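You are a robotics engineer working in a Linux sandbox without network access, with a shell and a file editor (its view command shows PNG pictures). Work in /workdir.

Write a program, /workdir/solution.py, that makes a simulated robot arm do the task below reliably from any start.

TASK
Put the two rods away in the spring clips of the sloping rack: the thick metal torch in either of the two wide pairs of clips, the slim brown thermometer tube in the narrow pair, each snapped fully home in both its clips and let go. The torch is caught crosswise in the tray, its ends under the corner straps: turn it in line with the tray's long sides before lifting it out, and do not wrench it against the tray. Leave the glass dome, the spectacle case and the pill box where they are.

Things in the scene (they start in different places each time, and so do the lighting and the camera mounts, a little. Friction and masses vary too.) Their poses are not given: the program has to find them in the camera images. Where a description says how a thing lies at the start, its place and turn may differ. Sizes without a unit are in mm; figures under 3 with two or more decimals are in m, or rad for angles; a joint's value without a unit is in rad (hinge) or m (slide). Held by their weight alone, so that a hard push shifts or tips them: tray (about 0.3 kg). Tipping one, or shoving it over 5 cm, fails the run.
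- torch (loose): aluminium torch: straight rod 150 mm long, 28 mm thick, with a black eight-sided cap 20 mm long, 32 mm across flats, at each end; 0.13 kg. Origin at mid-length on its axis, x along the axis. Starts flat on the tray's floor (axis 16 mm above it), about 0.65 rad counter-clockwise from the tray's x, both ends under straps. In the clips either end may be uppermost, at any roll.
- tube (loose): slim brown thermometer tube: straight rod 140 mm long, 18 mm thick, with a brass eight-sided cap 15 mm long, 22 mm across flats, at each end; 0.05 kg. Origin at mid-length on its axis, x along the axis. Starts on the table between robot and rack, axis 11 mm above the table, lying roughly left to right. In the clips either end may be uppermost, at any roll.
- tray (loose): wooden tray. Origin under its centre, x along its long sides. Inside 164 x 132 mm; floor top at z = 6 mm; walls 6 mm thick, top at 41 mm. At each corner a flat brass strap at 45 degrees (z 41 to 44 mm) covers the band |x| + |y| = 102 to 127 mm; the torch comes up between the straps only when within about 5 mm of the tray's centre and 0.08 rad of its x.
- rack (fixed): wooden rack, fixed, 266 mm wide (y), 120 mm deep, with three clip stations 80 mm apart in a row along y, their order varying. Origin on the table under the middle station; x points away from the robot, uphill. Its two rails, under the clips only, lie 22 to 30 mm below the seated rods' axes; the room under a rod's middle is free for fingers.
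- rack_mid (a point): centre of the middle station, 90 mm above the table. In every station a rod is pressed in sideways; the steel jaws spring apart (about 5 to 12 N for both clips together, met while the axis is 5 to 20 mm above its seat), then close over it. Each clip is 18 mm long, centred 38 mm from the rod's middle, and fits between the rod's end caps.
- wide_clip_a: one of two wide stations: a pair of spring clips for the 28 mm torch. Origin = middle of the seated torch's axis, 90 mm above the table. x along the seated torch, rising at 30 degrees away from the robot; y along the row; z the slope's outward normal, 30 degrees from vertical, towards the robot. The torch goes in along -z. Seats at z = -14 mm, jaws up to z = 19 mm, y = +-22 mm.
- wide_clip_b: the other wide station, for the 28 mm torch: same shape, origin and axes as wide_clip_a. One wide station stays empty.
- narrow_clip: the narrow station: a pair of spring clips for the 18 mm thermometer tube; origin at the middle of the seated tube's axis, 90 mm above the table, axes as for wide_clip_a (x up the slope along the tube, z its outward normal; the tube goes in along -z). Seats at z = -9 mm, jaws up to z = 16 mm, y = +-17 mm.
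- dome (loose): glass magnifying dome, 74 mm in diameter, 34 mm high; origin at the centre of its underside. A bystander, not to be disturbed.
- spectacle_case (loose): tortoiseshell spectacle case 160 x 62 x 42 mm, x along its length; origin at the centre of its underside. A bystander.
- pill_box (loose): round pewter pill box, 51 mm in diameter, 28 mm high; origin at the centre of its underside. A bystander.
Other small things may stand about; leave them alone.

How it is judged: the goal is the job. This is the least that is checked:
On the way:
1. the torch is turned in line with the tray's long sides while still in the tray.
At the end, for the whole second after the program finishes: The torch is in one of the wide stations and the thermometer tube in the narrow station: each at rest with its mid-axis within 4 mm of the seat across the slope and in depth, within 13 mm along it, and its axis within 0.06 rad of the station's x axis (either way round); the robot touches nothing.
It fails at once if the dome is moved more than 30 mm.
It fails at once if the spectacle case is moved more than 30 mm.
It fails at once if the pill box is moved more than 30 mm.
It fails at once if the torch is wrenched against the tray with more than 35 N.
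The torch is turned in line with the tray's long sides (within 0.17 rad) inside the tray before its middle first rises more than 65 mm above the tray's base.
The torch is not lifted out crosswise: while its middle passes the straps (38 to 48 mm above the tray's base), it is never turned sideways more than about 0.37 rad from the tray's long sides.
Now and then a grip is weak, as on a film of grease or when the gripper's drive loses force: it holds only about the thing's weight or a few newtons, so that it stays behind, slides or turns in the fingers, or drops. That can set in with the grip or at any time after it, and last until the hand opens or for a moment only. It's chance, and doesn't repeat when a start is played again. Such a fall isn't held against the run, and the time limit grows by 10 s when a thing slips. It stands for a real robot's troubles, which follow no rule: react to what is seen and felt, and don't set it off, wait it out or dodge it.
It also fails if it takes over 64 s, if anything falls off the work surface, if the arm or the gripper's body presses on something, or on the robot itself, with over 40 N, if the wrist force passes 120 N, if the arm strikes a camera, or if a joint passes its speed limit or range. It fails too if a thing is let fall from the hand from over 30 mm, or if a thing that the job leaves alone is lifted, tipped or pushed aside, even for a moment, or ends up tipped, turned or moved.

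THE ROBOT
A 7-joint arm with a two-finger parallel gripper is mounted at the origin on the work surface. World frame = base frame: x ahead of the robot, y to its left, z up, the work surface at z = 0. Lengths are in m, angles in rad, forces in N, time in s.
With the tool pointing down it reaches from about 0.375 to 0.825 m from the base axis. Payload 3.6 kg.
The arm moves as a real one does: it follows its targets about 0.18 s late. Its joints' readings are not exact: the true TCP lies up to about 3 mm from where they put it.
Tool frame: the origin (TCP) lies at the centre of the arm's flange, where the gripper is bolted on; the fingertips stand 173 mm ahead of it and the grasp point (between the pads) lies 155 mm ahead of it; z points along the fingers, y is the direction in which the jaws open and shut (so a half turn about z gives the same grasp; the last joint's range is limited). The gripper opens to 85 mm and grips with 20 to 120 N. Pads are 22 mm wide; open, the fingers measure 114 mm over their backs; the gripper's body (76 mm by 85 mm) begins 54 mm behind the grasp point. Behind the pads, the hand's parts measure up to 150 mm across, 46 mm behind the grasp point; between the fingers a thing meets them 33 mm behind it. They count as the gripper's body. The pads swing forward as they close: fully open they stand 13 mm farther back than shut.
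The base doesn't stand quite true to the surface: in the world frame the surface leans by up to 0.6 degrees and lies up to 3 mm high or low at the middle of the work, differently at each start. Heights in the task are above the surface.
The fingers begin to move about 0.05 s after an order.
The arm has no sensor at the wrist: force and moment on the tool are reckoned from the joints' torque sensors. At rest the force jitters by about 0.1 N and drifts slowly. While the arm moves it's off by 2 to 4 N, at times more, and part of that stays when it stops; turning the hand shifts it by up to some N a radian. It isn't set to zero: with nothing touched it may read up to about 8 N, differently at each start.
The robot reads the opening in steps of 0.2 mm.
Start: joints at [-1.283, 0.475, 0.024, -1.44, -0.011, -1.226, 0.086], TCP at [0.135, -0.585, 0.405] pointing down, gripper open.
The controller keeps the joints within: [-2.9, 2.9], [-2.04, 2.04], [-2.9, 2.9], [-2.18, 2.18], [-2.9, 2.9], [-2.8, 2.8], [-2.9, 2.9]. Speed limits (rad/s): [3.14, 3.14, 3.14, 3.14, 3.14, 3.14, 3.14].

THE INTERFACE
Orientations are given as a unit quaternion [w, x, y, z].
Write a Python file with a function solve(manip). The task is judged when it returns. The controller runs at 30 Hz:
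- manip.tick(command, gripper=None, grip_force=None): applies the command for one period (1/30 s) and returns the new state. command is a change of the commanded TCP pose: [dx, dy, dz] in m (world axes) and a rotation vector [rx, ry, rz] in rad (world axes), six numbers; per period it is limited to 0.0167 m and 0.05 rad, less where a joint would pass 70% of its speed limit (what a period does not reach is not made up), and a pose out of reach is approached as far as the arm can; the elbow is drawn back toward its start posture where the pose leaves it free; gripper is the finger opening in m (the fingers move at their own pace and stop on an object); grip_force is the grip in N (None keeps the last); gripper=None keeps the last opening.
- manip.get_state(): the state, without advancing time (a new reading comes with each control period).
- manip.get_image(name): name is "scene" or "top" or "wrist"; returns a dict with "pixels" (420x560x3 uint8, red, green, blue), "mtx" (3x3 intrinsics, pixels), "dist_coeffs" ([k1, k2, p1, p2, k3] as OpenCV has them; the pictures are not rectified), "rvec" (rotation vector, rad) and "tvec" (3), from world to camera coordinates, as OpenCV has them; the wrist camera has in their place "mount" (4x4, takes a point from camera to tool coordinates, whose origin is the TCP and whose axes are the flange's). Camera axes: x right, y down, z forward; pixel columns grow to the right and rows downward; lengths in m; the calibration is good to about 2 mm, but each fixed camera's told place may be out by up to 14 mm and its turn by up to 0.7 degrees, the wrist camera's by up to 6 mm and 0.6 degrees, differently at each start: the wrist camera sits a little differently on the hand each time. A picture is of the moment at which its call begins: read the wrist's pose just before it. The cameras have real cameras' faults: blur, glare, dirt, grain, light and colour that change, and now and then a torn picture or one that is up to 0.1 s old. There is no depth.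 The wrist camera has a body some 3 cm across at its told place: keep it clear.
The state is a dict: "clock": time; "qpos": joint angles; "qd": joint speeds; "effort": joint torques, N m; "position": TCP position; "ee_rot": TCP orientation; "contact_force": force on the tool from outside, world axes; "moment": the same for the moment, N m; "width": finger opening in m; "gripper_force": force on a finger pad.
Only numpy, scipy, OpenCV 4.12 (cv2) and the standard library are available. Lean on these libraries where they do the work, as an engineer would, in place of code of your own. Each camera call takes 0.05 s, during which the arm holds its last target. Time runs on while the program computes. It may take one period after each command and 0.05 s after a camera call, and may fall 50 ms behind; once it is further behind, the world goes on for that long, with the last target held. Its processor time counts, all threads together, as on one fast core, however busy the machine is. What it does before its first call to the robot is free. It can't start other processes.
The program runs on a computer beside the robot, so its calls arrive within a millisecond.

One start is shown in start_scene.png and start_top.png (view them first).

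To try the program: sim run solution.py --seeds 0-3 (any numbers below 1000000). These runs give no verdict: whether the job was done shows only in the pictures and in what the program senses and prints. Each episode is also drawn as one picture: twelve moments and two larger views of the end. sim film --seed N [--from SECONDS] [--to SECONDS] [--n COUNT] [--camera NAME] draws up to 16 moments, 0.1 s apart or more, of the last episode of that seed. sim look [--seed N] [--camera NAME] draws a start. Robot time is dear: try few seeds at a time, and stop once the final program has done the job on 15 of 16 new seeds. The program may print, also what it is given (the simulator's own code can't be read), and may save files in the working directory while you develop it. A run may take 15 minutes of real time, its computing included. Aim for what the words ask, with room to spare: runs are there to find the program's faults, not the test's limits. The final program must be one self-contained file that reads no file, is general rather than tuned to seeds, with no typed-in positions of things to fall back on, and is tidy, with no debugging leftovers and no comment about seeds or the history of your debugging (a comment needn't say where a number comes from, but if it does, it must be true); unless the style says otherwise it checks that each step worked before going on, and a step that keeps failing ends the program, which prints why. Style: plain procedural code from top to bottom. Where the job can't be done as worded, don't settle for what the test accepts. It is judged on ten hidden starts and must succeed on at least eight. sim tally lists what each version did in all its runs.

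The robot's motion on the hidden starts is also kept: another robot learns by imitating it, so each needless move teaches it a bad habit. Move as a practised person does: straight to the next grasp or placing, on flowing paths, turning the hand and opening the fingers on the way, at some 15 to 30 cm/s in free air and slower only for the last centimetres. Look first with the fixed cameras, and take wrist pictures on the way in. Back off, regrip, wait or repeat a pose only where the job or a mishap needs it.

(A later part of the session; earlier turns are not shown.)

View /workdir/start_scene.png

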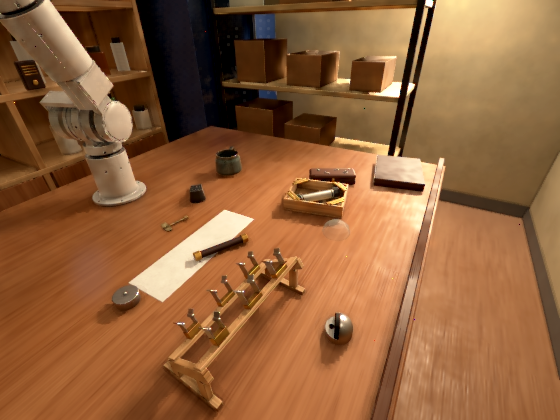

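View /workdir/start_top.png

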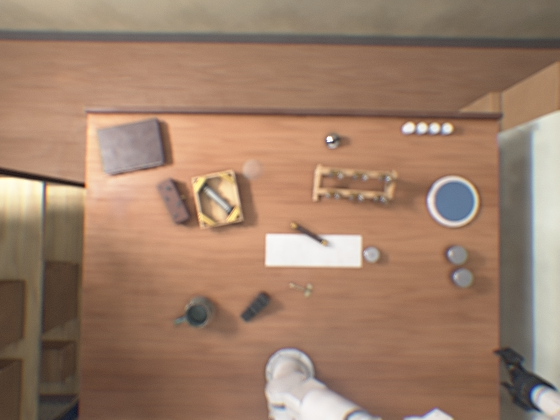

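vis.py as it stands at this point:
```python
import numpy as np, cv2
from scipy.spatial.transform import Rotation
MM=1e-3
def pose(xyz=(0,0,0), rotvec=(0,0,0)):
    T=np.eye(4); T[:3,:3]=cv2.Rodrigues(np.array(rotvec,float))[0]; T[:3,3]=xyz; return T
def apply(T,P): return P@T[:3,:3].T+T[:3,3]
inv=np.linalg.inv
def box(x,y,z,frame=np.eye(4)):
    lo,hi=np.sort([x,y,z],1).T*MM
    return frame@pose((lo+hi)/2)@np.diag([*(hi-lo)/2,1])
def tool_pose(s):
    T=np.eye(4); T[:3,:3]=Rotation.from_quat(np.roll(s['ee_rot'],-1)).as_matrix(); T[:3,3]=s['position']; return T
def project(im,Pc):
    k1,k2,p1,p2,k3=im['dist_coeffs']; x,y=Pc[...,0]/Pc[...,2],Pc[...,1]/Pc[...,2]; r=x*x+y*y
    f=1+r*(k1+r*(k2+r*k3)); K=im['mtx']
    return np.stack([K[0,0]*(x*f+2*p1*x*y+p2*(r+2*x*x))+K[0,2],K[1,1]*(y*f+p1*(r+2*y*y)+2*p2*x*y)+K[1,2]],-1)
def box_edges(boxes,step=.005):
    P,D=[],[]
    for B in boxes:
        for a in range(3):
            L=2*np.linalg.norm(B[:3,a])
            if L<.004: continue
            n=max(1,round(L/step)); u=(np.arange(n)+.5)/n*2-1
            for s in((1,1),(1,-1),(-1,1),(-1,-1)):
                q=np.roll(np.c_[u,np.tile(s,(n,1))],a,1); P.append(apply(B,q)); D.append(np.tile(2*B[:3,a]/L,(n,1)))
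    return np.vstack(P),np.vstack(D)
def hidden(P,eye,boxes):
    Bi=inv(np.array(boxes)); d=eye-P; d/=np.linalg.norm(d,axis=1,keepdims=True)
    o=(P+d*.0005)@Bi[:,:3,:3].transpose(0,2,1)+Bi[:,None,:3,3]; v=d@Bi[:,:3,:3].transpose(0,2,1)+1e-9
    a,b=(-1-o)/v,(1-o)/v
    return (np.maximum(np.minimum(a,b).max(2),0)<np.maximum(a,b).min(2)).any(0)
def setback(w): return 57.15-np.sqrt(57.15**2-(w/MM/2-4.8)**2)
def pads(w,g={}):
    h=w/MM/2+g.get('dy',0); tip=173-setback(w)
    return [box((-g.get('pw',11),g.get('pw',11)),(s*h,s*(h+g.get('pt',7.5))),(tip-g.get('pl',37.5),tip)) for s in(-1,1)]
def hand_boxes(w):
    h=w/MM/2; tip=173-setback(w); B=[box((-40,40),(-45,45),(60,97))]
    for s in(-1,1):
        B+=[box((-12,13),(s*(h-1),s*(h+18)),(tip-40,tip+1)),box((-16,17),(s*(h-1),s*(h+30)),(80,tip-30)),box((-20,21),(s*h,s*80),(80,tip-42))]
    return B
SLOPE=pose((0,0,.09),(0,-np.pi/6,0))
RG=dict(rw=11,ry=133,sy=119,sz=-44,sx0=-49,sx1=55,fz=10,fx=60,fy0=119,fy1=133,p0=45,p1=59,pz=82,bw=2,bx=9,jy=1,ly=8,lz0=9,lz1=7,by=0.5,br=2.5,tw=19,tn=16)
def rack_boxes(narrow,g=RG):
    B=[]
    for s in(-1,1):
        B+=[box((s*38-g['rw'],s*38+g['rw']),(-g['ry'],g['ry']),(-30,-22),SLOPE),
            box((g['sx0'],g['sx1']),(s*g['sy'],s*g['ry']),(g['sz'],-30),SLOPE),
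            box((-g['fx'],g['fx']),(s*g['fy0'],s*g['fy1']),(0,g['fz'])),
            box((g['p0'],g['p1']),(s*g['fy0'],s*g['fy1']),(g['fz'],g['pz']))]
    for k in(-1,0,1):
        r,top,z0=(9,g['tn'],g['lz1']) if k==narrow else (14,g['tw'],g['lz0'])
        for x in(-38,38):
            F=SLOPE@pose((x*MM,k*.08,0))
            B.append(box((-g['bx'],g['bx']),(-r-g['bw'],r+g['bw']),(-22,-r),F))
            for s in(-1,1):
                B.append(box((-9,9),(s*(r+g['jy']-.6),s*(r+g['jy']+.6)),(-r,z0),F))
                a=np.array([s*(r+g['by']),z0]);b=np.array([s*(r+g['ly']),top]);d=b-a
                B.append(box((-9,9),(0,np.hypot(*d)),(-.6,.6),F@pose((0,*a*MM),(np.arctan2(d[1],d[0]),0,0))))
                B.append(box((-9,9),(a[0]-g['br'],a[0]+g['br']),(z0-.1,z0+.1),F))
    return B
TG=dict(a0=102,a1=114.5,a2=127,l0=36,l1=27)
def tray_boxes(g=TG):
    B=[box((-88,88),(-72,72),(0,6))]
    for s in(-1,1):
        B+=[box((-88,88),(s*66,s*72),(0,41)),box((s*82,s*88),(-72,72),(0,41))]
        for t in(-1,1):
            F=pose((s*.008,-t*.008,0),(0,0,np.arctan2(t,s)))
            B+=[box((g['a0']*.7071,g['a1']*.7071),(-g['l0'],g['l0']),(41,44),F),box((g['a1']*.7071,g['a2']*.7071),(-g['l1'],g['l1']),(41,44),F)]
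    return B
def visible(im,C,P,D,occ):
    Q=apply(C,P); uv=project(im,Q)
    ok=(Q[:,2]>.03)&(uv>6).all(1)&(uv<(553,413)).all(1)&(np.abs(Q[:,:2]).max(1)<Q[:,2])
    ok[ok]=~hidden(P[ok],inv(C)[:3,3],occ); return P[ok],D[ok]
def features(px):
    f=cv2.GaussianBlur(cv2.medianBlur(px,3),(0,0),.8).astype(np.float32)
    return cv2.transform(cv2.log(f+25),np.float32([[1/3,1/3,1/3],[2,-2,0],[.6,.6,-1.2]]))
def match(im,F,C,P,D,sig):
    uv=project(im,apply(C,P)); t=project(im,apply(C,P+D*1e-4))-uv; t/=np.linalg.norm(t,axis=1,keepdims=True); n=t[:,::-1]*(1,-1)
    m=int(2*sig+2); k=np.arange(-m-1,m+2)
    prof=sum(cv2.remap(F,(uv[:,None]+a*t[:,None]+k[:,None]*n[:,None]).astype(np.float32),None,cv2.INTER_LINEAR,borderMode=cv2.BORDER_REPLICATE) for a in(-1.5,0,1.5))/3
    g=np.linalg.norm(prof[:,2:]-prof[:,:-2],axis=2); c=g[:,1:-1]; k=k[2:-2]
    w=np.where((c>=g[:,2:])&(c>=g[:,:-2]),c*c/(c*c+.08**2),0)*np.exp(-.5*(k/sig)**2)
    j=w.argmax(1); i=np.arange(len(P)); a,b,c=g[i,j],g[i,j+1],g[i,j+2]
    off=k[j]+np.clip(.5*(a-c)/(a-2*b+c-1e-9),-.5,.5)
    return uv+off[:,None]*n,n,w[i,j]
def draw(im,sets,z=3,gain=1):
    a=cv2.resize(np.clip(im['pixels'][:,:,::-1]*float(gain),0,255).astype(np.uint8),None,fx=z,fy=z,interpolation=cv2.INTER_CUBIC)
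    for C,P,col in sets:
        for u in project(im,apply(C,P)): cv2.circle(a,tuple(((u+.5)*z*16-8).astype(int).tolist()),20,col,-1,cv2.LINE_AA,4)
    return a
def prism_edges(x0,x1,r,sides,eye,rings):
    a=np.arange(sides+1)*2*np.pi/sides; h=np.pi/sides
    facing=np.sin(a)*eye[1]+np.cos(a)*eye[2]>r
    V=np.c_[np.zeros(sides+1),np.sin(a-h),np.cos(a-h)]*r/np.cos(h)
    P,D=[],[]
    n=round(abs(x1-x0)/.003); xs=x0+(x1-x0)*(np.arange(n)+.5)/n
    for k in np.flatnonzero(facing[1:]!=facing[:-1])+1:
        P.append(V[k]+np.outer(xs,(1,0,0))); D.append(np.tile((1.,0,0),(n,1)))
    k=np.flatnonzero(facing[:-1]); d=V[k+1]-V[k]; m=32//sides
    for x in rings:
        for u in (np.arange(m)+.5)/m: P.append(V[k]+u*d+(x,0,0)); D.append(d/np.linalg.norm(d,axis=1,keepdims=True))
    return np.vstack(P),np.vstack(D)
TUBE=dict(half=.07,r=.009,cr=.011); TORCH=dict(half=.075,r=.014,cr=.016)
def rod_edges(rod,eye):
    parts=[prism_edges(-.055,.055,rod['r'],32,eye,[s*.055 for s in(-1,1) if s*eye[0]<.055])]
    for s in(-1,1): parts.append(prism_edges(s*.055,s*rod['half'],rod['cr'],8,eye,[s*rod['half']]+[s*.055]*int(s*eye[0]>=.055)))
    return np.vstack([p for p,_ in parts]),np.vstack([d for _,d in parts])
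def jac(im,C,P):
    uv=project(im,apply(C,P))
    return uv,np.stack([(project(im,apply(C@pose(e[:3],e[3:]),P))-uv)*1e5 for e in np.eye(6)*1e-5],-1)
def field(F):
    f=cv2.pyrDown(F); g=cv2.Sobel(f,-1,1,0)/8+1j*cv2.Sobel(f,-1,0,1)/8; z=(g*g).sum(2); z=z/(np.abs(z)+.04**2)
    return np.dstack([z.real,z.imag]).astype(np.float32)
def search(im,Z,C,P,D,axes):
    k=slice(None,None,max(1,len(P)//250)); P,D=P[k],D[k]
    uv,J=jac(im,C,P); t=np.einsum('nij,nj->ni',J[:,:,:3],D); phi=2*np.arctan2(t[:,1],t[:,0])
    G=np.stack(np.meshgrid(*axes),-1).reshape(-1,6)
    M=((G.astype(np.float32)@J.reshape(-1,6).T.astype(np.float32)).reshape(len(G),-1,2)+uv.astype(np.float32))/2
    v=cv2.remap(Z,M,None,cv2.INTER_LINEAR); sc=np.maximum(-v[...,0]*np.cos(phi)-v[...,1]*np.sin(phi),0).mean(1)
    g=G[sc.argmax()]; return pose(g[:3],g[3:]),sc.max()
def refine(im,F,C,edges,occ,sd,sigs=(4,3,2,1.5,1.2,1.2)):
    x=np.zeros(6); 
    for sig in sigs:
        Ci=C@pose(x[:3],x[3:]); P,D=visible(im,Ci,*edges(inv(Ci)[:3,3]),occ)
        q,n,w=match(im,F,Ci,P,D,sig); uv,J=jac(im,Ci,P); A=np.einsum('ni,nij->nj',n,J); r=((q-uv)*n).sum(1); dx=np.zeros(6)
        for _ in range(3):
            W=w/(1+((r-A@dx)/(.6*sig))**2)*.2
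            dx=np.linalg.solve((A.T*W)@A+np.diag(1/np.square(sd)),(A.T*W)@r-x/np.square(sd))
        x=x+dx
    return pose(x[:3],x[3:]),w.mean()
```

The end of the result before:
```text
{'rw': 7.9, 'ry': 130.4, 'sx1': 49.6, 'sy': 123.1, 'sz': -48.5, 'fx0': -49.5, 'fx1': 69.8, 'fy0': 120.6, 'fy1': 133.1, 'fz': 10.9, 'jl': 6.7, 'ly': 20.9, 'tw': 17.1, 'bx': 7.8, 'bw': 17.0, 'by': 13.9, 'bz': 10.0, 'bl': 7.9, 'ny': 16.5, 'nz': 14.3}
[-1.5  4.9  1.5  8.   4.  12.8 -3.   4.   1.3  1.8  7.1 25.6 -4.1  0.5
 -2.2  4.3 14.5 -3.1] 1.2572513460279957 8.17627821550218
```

```bash
cd /workdir; cat > c4.py <<'E'
from vis import *; import pickle,vis
g0=dict(rw=8,ry=131,sx0=-46,sx1=49.6,sy=123,sy1=131,sz=-48,fx0=-49.5,fx1=70,fy0=121,fy1=133,fz=10,jl=7,ly=7.5,tw=17.5,tn=14.5,bx=8,bw=3,by=0,bzw=10,bzn=7,br=2.5,bl=7,jy=1.5,l0=38.5,l1=29.5,a0=102,a1=114.5,a2=127)
def rack(g,narrow=-1):
    G=type('g',(),g);B=[]
    for s in(-1,1):
        B+=[box((s*38-G.rw,s*38+G.rw),(-G.ry,G.ry),(-30,-22),SLOPE),box((G.sx0,G.sx1),(s*G.sy,s*G.sy1),(G.sz,-30),SLOPE),box((G.fx0,G.fx1),(s*G.fy0,s*G.fy1),(0,G.fz))]
    for k in(-1,0,1):
        r,top,z0=(9,G.tn,G.bzn) if k==narrow else (14,G.tw,G.bzw)
        for x in(-38,38):
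            F=SLOPE@pose((x*MM,k*.08,0))
            B.append(box((-G.bx,G.bx),(-r-G.bw,r+G.bw),(-22,-r),F))
            for s in(-1,1):
                B.append(box((-G.jl,G.jl),(s*(r+G.jy-.5),s*(r+G.jy+.5)),(-r,z0),F))
                a=np.array([s*(r+G.by),z0]);b=np.array([s*(r+G.ly),top]);d=b-a
                B.append(box((-G.jl,G.jl),(0,np.hypot(*d)),(-.4,.4),F@pose((0,*a*MM),(np.arctan2(d[1],d[0]),0,0))))
                B.append(box((-G.bl,G.bl),(a[0]-G.br,a[0]+G.br),(z0-.1,z0+.1),F))
    return B
def hb(w):
    h=w/MM/2; tip=173-setback(w); B=[box((-38,38),(-43,43),(60,80))]
    for s in(-1,1):
        B+=[box((-12,12.5),(s*(h-1),s*(h+14)),(tip-40,tip+1)),box((-15,15),(s*(h-1),s*(h+22)),(90,tip-38)),box((-20,20),(s*(h-4),s*80),(80,tip-52))]
    return B
if __name__=='__main__':
  res=pickle.load(open('data/c2.pkl','rb')); V=[]
  for sd in(0,1):
    log,ims=pickle.load(open('data/p1_%d.pkl'%sd,'rb'))
    for k,s,im in ims:
        if (sd,k) in res: V.append((sd,k,s,im,features(im['pixels'])))
  names=['tray','tube','rack']; ng=len(g0)
  x0=np.r_[list(g0.values()),np.zeros(2*26+6*len(V))]
  sd_=np.r_[np.full(ng,1.),([4,4,4,6,6,6]+[10,10,10,6,6,50]*3+[.01,.01])*2,[.5,.5,.5,1.5,1.5,1.5]*len(V)]
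  import sys
  if len(sys.argv)>1: sd_[ng+24]=sd_[ng+50]=10
  P6=lambda e:pose(e[:3]*MM,e[3:6]*MM)
  def geo(x,i):
    sd,k,s,im,F=V[i]; o=x[ng+26*sd:]; n=names.index(k[:4]); T=res[sd,k[:4]+'_hi']@P6(o[6+6*n:])
    H=tool_pose(s)@pose((0,0,.155))@P6(x[ng+52+6*i:])@pose((0,0,-.155)); M=pose([(.002,-.001,.002),(.002,.005,0)][sd])@im['mount']@P6(o)
    K=im['mtx'].copy(); K[:2,:2]*=1+o[24]*MM
    return dict(im,mtx=K),inv(H@M)@T,inv(T)@H,M
  def boxes(x,k):
    g=dict(zip(g0,x)); return {'tray':lambda:tray_boxes(g),'rack':lambda:rack(g),'tube':lambda:[]}[k[:4]]()
  def samples(B):
    I,U,Dd=[],[],[]
    for j,b in enumerate(B):
        p,d=box_edges([b],.004); I+=[j]*len(p); U.append(apply(inv(b),p)); Dd.append(d)
    return np.array(I),np.vstack(U),np.vstack(Dd)
  x=x0.copy()
  for sig in(5,4,3,2.5,2,1.5,1.5,1.2,1.2):
    obs=[]
    for i,(sd,k,s,_,F) in enumerate(V):
        im,C,H,M=geo(x,i); B=boxes(x,k); occ=B+[H@b for b in hb(s['width'])]
        if B:
            I,U,D=samples(B); P=np.einsum('nij,nj->ni',np.array(B)[I,:3,:3],U)+np.array(B)[I,:3,3]; P,E=visible(im,C,P,np.c_[D,U,I],occ); D,U,I=E[:,:3],E[:,3:6],E[:,6].astype(int)
        else: P,D=visible(im,C,*rod_edges(TUBE,inv(C)[:3,3]),occ); U=I=None
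        obs.append((P,U,I,*match(im,F,C,P,D,sig)))
    def f(x):
        R=[];BB={k:np.array(boxes(x,k)) for k in('tray','rack')}
        for i,(P,U,I,q,n,w) in enumerate(obs):
            im,C,_,_=geo(x,i)
            if I is not None: B=BB[V[i][1][:4]]; P=np.einsum('nij,nj->ni',B[I,:3,:3],U)+B[I,:3,3]
            R.append(((project(im,apply(C,P))-q)*n).sum(1))
        return np.concatenate(R)
    w=np.concatenate([o[5] for o in obs]); r=f(x); J=np.stack([(f(x+e*.01)-r)*100 for e in np.eye(len(x))],1); dx=0*x
    for _ in range(4):
        W=.2*w/(1+((r+J@dx)/(.6*sig))**2); dx=np.linalg.solve((J.T*W)@J+np.diag(sd_**-2.),-(J.T*W)@r-(x-x0)/sd_**2)
    x+=dx
  np.set_printoptions(suppress=True,linewidth=150)
  print(w.mean(),dict(zip(g0,x.round(1).tolist())))
  for sd in(0,1): print(x[ng+26*sd:][:26].round(1))
  for i,v in enumerate(V): print(v[:2],x[ng+52+6*i:][:6].round(1),obs[i][5].mean().round(2))
  Ms={V[i][0]:geo(x,i)[3] for i in range(len(V))}; pickle.dump(Ms,open('data/mounts.pkl','wb'))
  for sd in Ms: print((Ms[sd][:3,3]-V[0][3]['mount'][:3,3])*1e3)
  out=[draw(geo(x,i)[0],[(geo(x,i)[1],obs[i][0],(0,0,255))],3,1+v[0]*.6)[a*3:b*3] for k,a,b in[('rack_top',60,260),('rack_lo',140,380),('rack_side',0,250)] for i,v in enumerate(V) if v[:2]==(1,k)]
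  cv2.imwrite('v.png',np.vstack(out))
E
python3 c4.py f; python3 c4.py
```

View /workdir/v.png

```text
0.5779108687349654 {'rw': 8.7, 'ry': 130.6, 'sx0': -46.0, 'sx1': 48.8, 'sy': 124.2, 'sy1': 134.6, 'sz': -49.7, 'fx0': -50.1, 'fx1': 70.1, 'fy0': 122.0, 'fy1': 134.4, 'fz': 9.0, 'jl': 7.1, 'ly': 7.4, 'tw': 17.0, 'tn': 14.6, 'bx': 6.8, 'bw': 3.3, 'by': -2.6, 'bzw': 9.9, 'bzn': 6.6, 'br': 0.4, 'bl': 7.0, 'jy': 1.9, 'l0': 38.6, 'l1': 29.3, 'a0': 101.6, 'a1': 114.8, 'a2': 127.7}
[ -1.   -0.8  -0.2   1.3   8.6  12.1   2.4  -0.7   0.1   2.1   1.  -11.1  -2.4  -1.8   1.3   0.1  -0.4 -15.6   3.6   0.7   0.4  11.6  -4.  -10.3
   2.    0. ]
[ -0.5   0.3   0.7   3.8   3.7  11.7   0.6  -0.9  -1.7   2.6   3.4 -10.8  -1.7  -0.2  -1.7   0.1  -1.3 -11.6   3.3  -0.1  -1.1   2.4   3.5 -13.1
   4.1   0. ]
(0, 'tube_hi') [ 0.3  0.1 -0.  -0.2  0.5 -0. ] 0.57
(0, 'tube_lo') [ 0.2 -0.2  0.1  0.2  0.2 -0. ] 0.47
(0, 'tube_hi2') [-0.1  0.  -0.  -0.  -0.2  0. ] 0.63
(0, 'rack_top') [-0.1  0.8  0.  -1.7  0.   1. ] 0.54
(0, 'rack_hi') [ 0.1 -0.5 -0.   1.   0.1 -0.2] 0.5
(0, 'rack_lo') [ 0.  -0.7  0.2  0.6  0.1 -0.3] 0.34
(0, 'rack_lo2') [-0.2 -0.3 -0.2  0.4 -0.3 -0.4] 0.47
(0, 'rack_side') [-0.5  0.4 -0.  -0.4 -0.8  0.5] 0.53
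(0, 'tray_hi') [ 0.4  0.3 -0.1 -0.6  0.5  0.3] 0.52
(0, 'tray_lo') [-0.1 -0.3  0.1  0.2 -0.1 -0.2] 0.52
(0, 'tray_lo2') [-0.1  0.3 -0.  -0.2 -0.  -0. ] 0.55
(1, 'tube_hi') [ 0.4  0.2 -0.  -0.3  0.6  0. ] 0.72
(1, 'tube_lo') [ 0.4 -0.   0.   0.   0.2 -0.1] 0.72
(1, 'tube_hi2') [-0.2  0.  -0.  -0.  -0.4  0.1] 0.72
(1, 'rack_top') [-0.   1.1  0.1 -1.6  0.1  1.2] 0.68
(1, 'rack_hi') [ 0.3 -0.5 -0.1  0.8  0.4 -0.2] 0.66
(1, 'rack_lo') [-0.  -0.8  0.3  1.1  0.1 -0.5] 0.62
(1, 'rack_lo2') [-0.3 -0.4 -0.3  0.4 -0.3 -0.5] 0.6
(1, 'rack_side') [-0.6  0.3 -0.1 -0.5 -0.5  0.7] 0.69
(1, 'tray_hi') [-0.1  0.3 -0.2 -0.6 -0.2  0.2] 0.62
(1, 'tray_lo') [ 0.3 -0.2  0.   0.1  0.2 -0.1] 0.64
(1, 'tray_lo2') [-0.2  0.1  0.2  0.   0.  -0.2] 0.61
[ 2.85291383 -2.03322644  2.06399167]
[1.49904829 4.51146647 0.58525028]
0.5767976497715321 {'rw': 8.7, 'ry': 130.7, 'sx0': -46.0, 'sx1': 48.8, 'sy': 124.3, 'sy1': 134.6, 'sz': -49.7, 'fx0': -50.1, 'fx1': 70.2, 'fy0': 122.2, 'fy1': 134.5, 'fz': 9.0, 'jl': 7.1, 'ly': 7.4, 'tw': 17.0, 'tn': 14.5, 'bx': 6.8, 'bw': 3.3, 'by': -2.6, 'bzw': 9.9, 'bzn': 6.6, 'br': 0.4, 'bl': 7.0, 'jy': 1.9, 'l0': 38.6, 'l1': 29.3, 'a0': 101.7, 'a1': 114.8, 'a2': 127.7}
[ -1.   -0.8   0.3   1.3   8.5  12.1   2.4  -0.7   0.1   2.    1.2 -11.1  -2.4  -1.8   1.4   0.1  -0.4 -15.9   3.6   0.7   0.4  11.6  -3.6 -10.2
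   0.    0. ]
[ -0.4   0.4   1.6   3.9   3.6  11.5   0.5  -0.9  -1.7   2.7   3.9 -10.6  -1.8  -0.2  -1.5   0.1  -1.3 -11.4   3.3  -0.1  -1.1   2.4   3.8 -13.
   0.    0. ]
(0, 'tube_hi') [ 0.3  0.1 -0.  -0.2  0.5 -0. ] 0.57
(0, 'tube_lo') [ 0.2 -0.2  0.1  0.1  0.2 -0. ] 0.47
(0, 'tube_hi2') [-0.1  0.  -0.  -0.  -0.2  0. ] 0.63
(0, 'rack_top') [-0.1  0.8  0.  -1.7  0.   1. ] 0.54
(0, 'rack_hi') [ 0.1 -0.4  0.   1.   0.1 -0.2] 0.5
(0, 'rack_lo') [ 0.  -0.7  0.2  0.6  0.1 -0.3] 0.34
(0, 'rack_lo2') [-0.2 -0.3 -0.2  0.4 -0.2 -0.4] 0.47
(0, 'rack_side') [-0.5  0.4 -0.  -0.4 -0.7  0.5] 0.53
(0, 'tray_hi') [ 0.3  0.3 -0.1 -0.6  0.5  0.3] 0.52
(0, 'tray_lo') [-0.1 -0.3  0.1  0.2 -0.1 -0.2] 0.52
(0, 'tray_lo2') [-0.1  0.3 -0.  -0.2  0.  -0. ] 0.54
(1, 'tube_hi') [ 0.3  0.2  0.  -0.3  0.6  0. ] 0.72
(1, 'tube_lo') [ 0.4 -0.   0.   0.   0.2 -0.1] 0.72
(1, 'tube_hi2') [-0.3  0.  -0.  -0.  -0.4  0.1] 0.73
(1, 'rack_top') [-0.   1.1  0.2 -1.6  0.   1.2] 0.68
(1, 'rack_hi') [ 0.3 -0.5  0.   0.8  0.4 -0.3] 0.66
(1, 'rack_lo') [ 0.  -0.8  0.2  1.1  0.1 -0.5] 0.62
(1, 'rack_lo2') [-0.2 -0.4 -0.3  0.4 -0.3 -0.5] 0.6
(1, 'rack_side') [-0.6  0.3 -0.1 -0.4 -0.5  0.7] 0.69
(1, 'tray_hi') [-0.1  0.3 -0.1 -0.5 -0.2  0.2] 0.62
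(1, 'tray_lo') [ 0.3 -0.2 -0.1  0.1  0.2 -0.1] 0.64
(1, 'tray_lo2') [-0.1  0.1  0.2 -0.   0.1 -0.2] 0.61
[ 2.74568175 -2.00881275  2.47700053]
[1.2190723  4.55654703 1.45829727]
```

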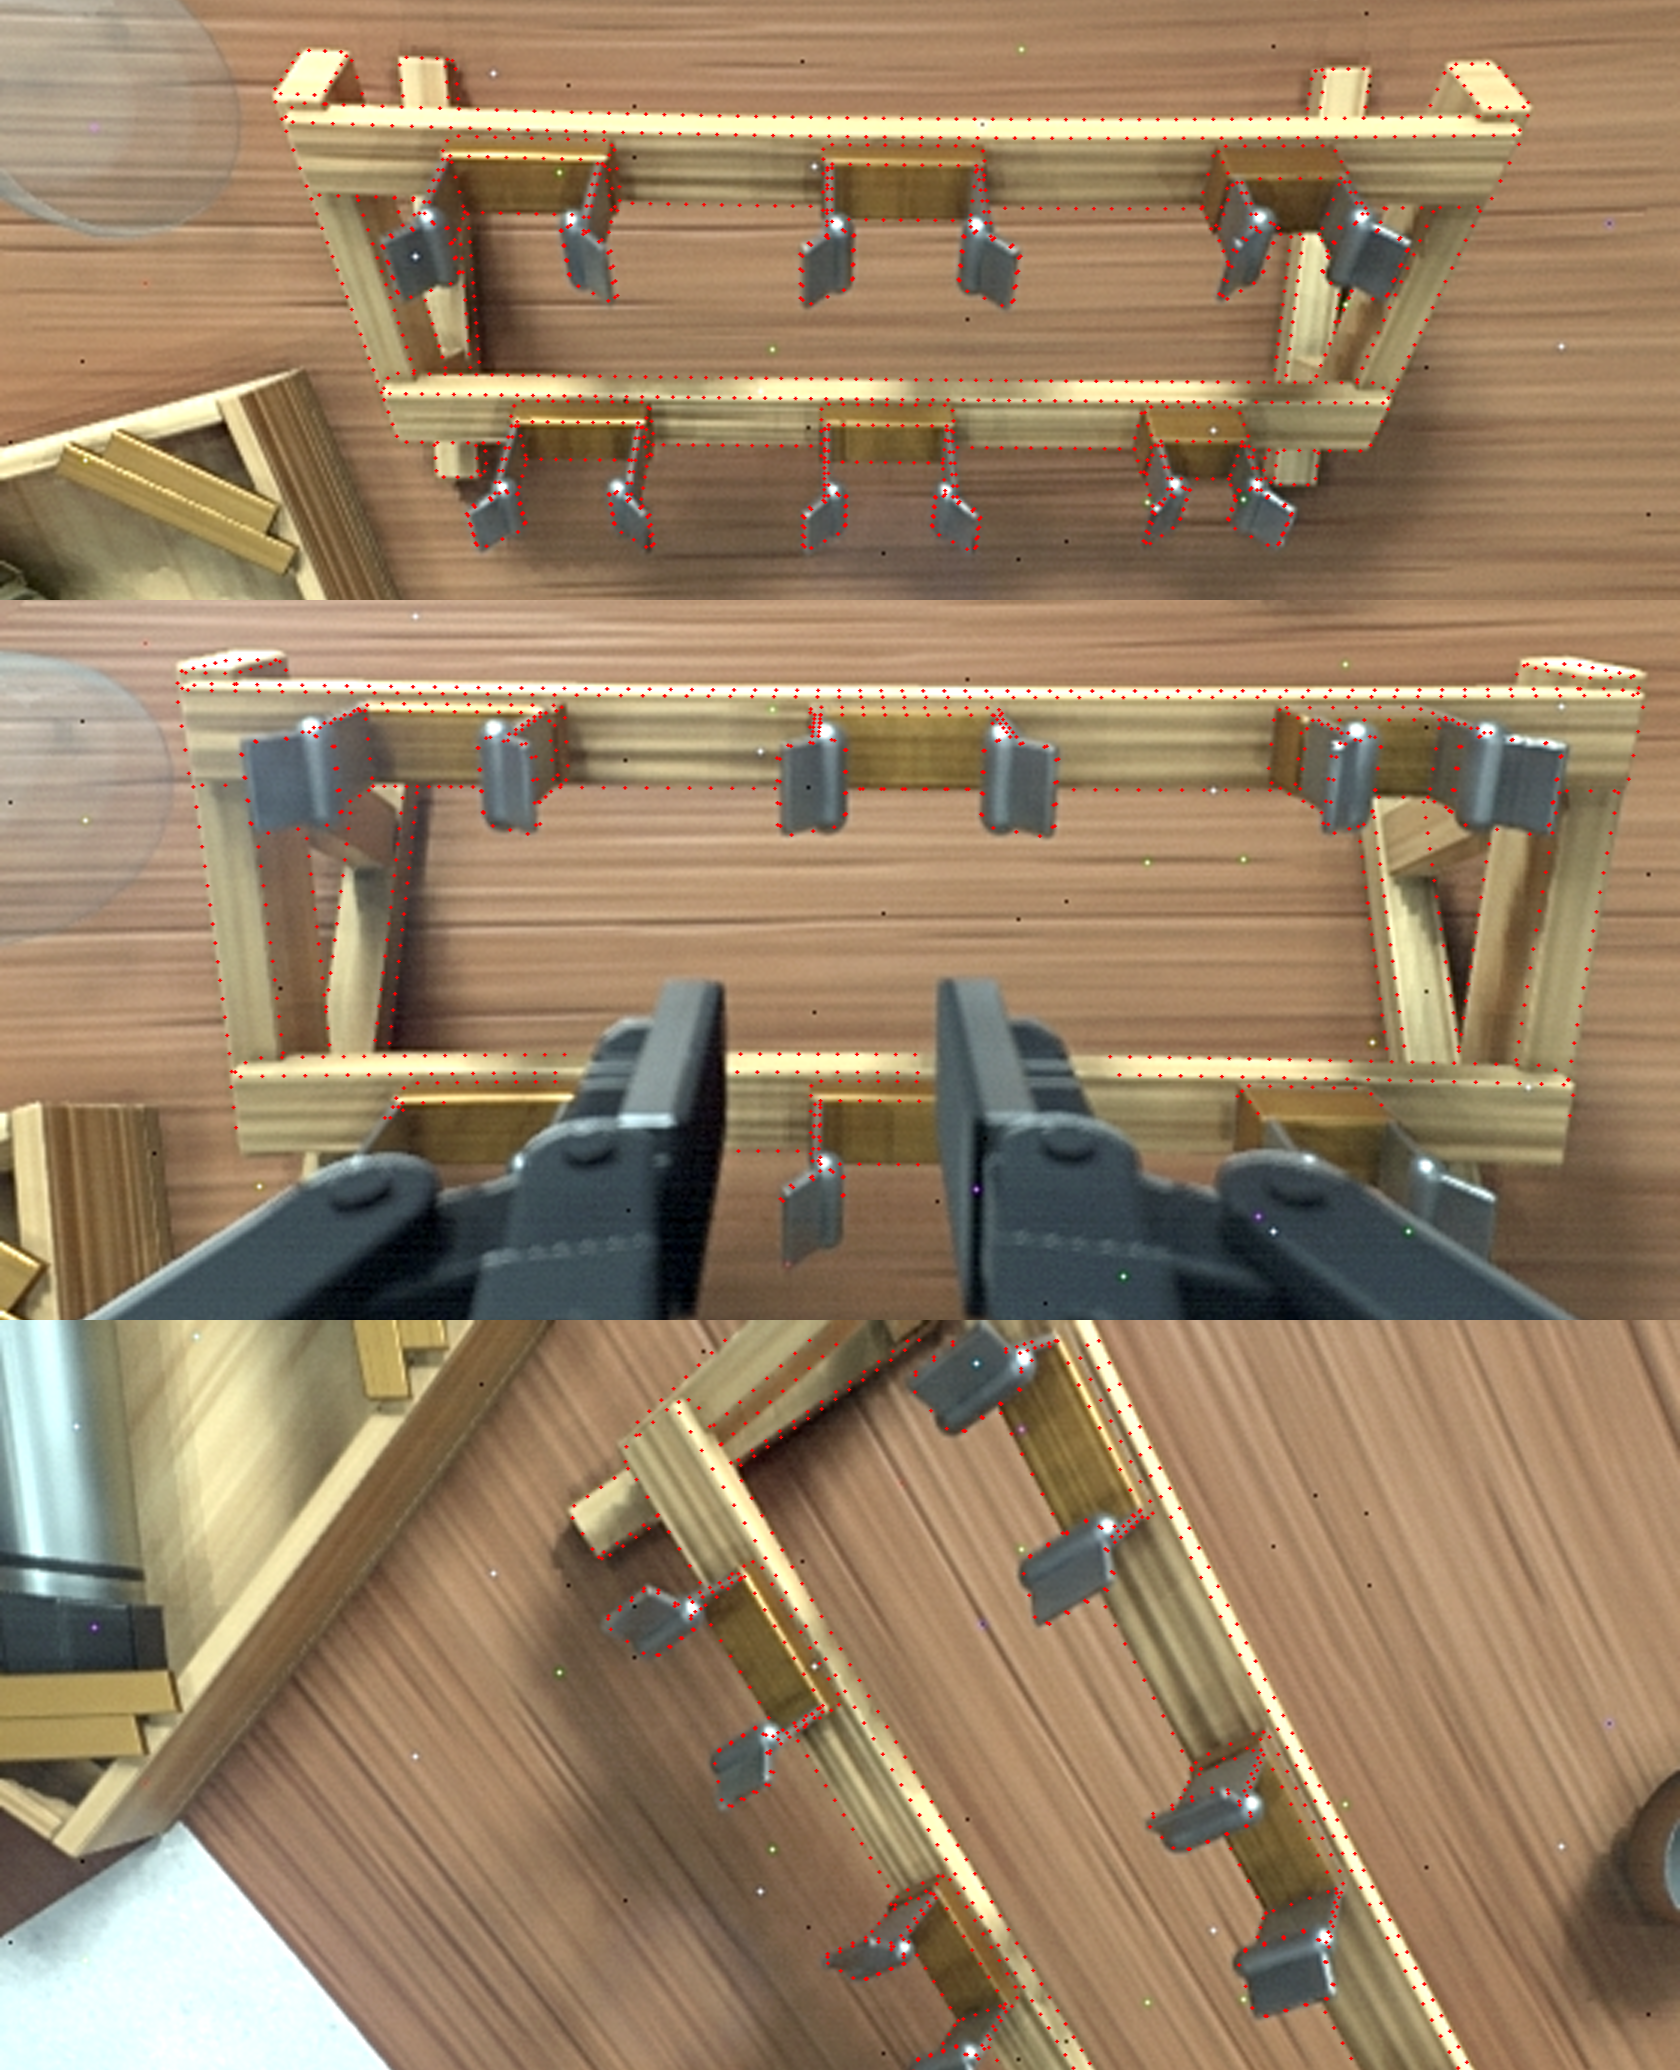

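```bash
cd /workdir; python3 - <<'E'
import re
s=open('vis.py').read()
s=s.replace("""    return cv2.transform(cv2.log(f+25),np.float32([[1/3,1/3,1/3],[2,-2,0],[.6,.6,-1.2]]))""","""    f=cv2.transform(f,np.float32([[1/3,1/3,1/3],[2,-2,0],[.6,.6,-1.2]]))
    return f/(cv2.blur(f[...,0],(25,25))+25)[...,None]""")
open('vis.py','w').write(s)
E
python3 c4.py | head -5
cat > c5.py <<'E'
from vis import *; import pickle
Ms=pickle.load(open('data/mounts.pkl','rb')); out=[]
for sd in(0,1):
    log,ims=pickle.load(open('data/p1_%d.pkl'%sd,'rb'))
    L=[(s,im) for k,s,im in ims if s['width']>.085]
    s,im=L[0]; med=np.median([i['pixels'] for _,i in L],0).astype(np.uint8); im=dict(im,pixels=med)
    C=inv(Ms[sd]); B=pads(s['width']); P,D=visible(im,C,*box_edges(B,.002),B)
    a=draw(im,[(C,P,(0,0,255))],4,1+sd*1.5)[4*270:,4*50:4*510]; out.append(a)
    print(np.round(inv(L[0][1]['mount'])@Ms[sd],4))
cv2.imwrite('v.png',np.vstack(out))
E
python3 c5.py
```

View /workdir/v.png

```text
0.5718257186536283 {'rw': 8.7, 'ry': 130.6, 'sx0': -46.0, 'sx1': 48.8, 'sy': 124.3, 'sy1': 134.6, 'sz': -49.7, 'fx0': -49.9, 'fx1': 70.1, 'fy0': 122.2, 'fy1': 134.4, 'fz': 9.1, 'jl': 7.2, 'ly': 7.4, 'tw': 17.0, 'tn': 14.4, 'bx': 6.8, 'bw': 3.3, 'by': -2.7, 'bzw': 9.8, 'bzn': 6.4, 'br': 0.4, 'bl': 7.0, 'jy': 1.8, 'l0': 38.5, 'l1': 29.3, 'a0': 101.8, 'a1': 114.8, 'a2': 127.6}
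[ -1.   -0.8   0.3   1.4   8.6  11.7   2.4  -0.8  -0.1   2.1   1.  -10.7  -2.4  -1.9   1.4   0.1  -0.4 -12.2   3.5   0.6   0.3  11.7  -3.4  -9.8
   0.    0. ]
[ -0.4   0.3   1.6   3.5   3.4  11.6   0.5  -0.9  -1.7   2.    2.9 -10.7  -1.7  -0.3  -1.3   0.1  -1.4 -11.5   3.2  -0.1  -1.    2.6   4.7 -12.9
   0.    0. ]
[[ 0.9999 -0.0117  0.0086 -0.002 ]
 [ 0.0117  0.9999 -0.0014 -0.0033]
 [-0.0085  0.0015  1.      0.0017]
 [ 0.      0.      0.      1.    ]]
[[ 0.9999 -0.0116  0.0034  0.0046]
 [ 0.0116  0.9999 -0.0034 -0.0017]
 [-0.0033  0.0035  1.      0.001 ]
 [ 0.      0.      0.      1.    ]]
```

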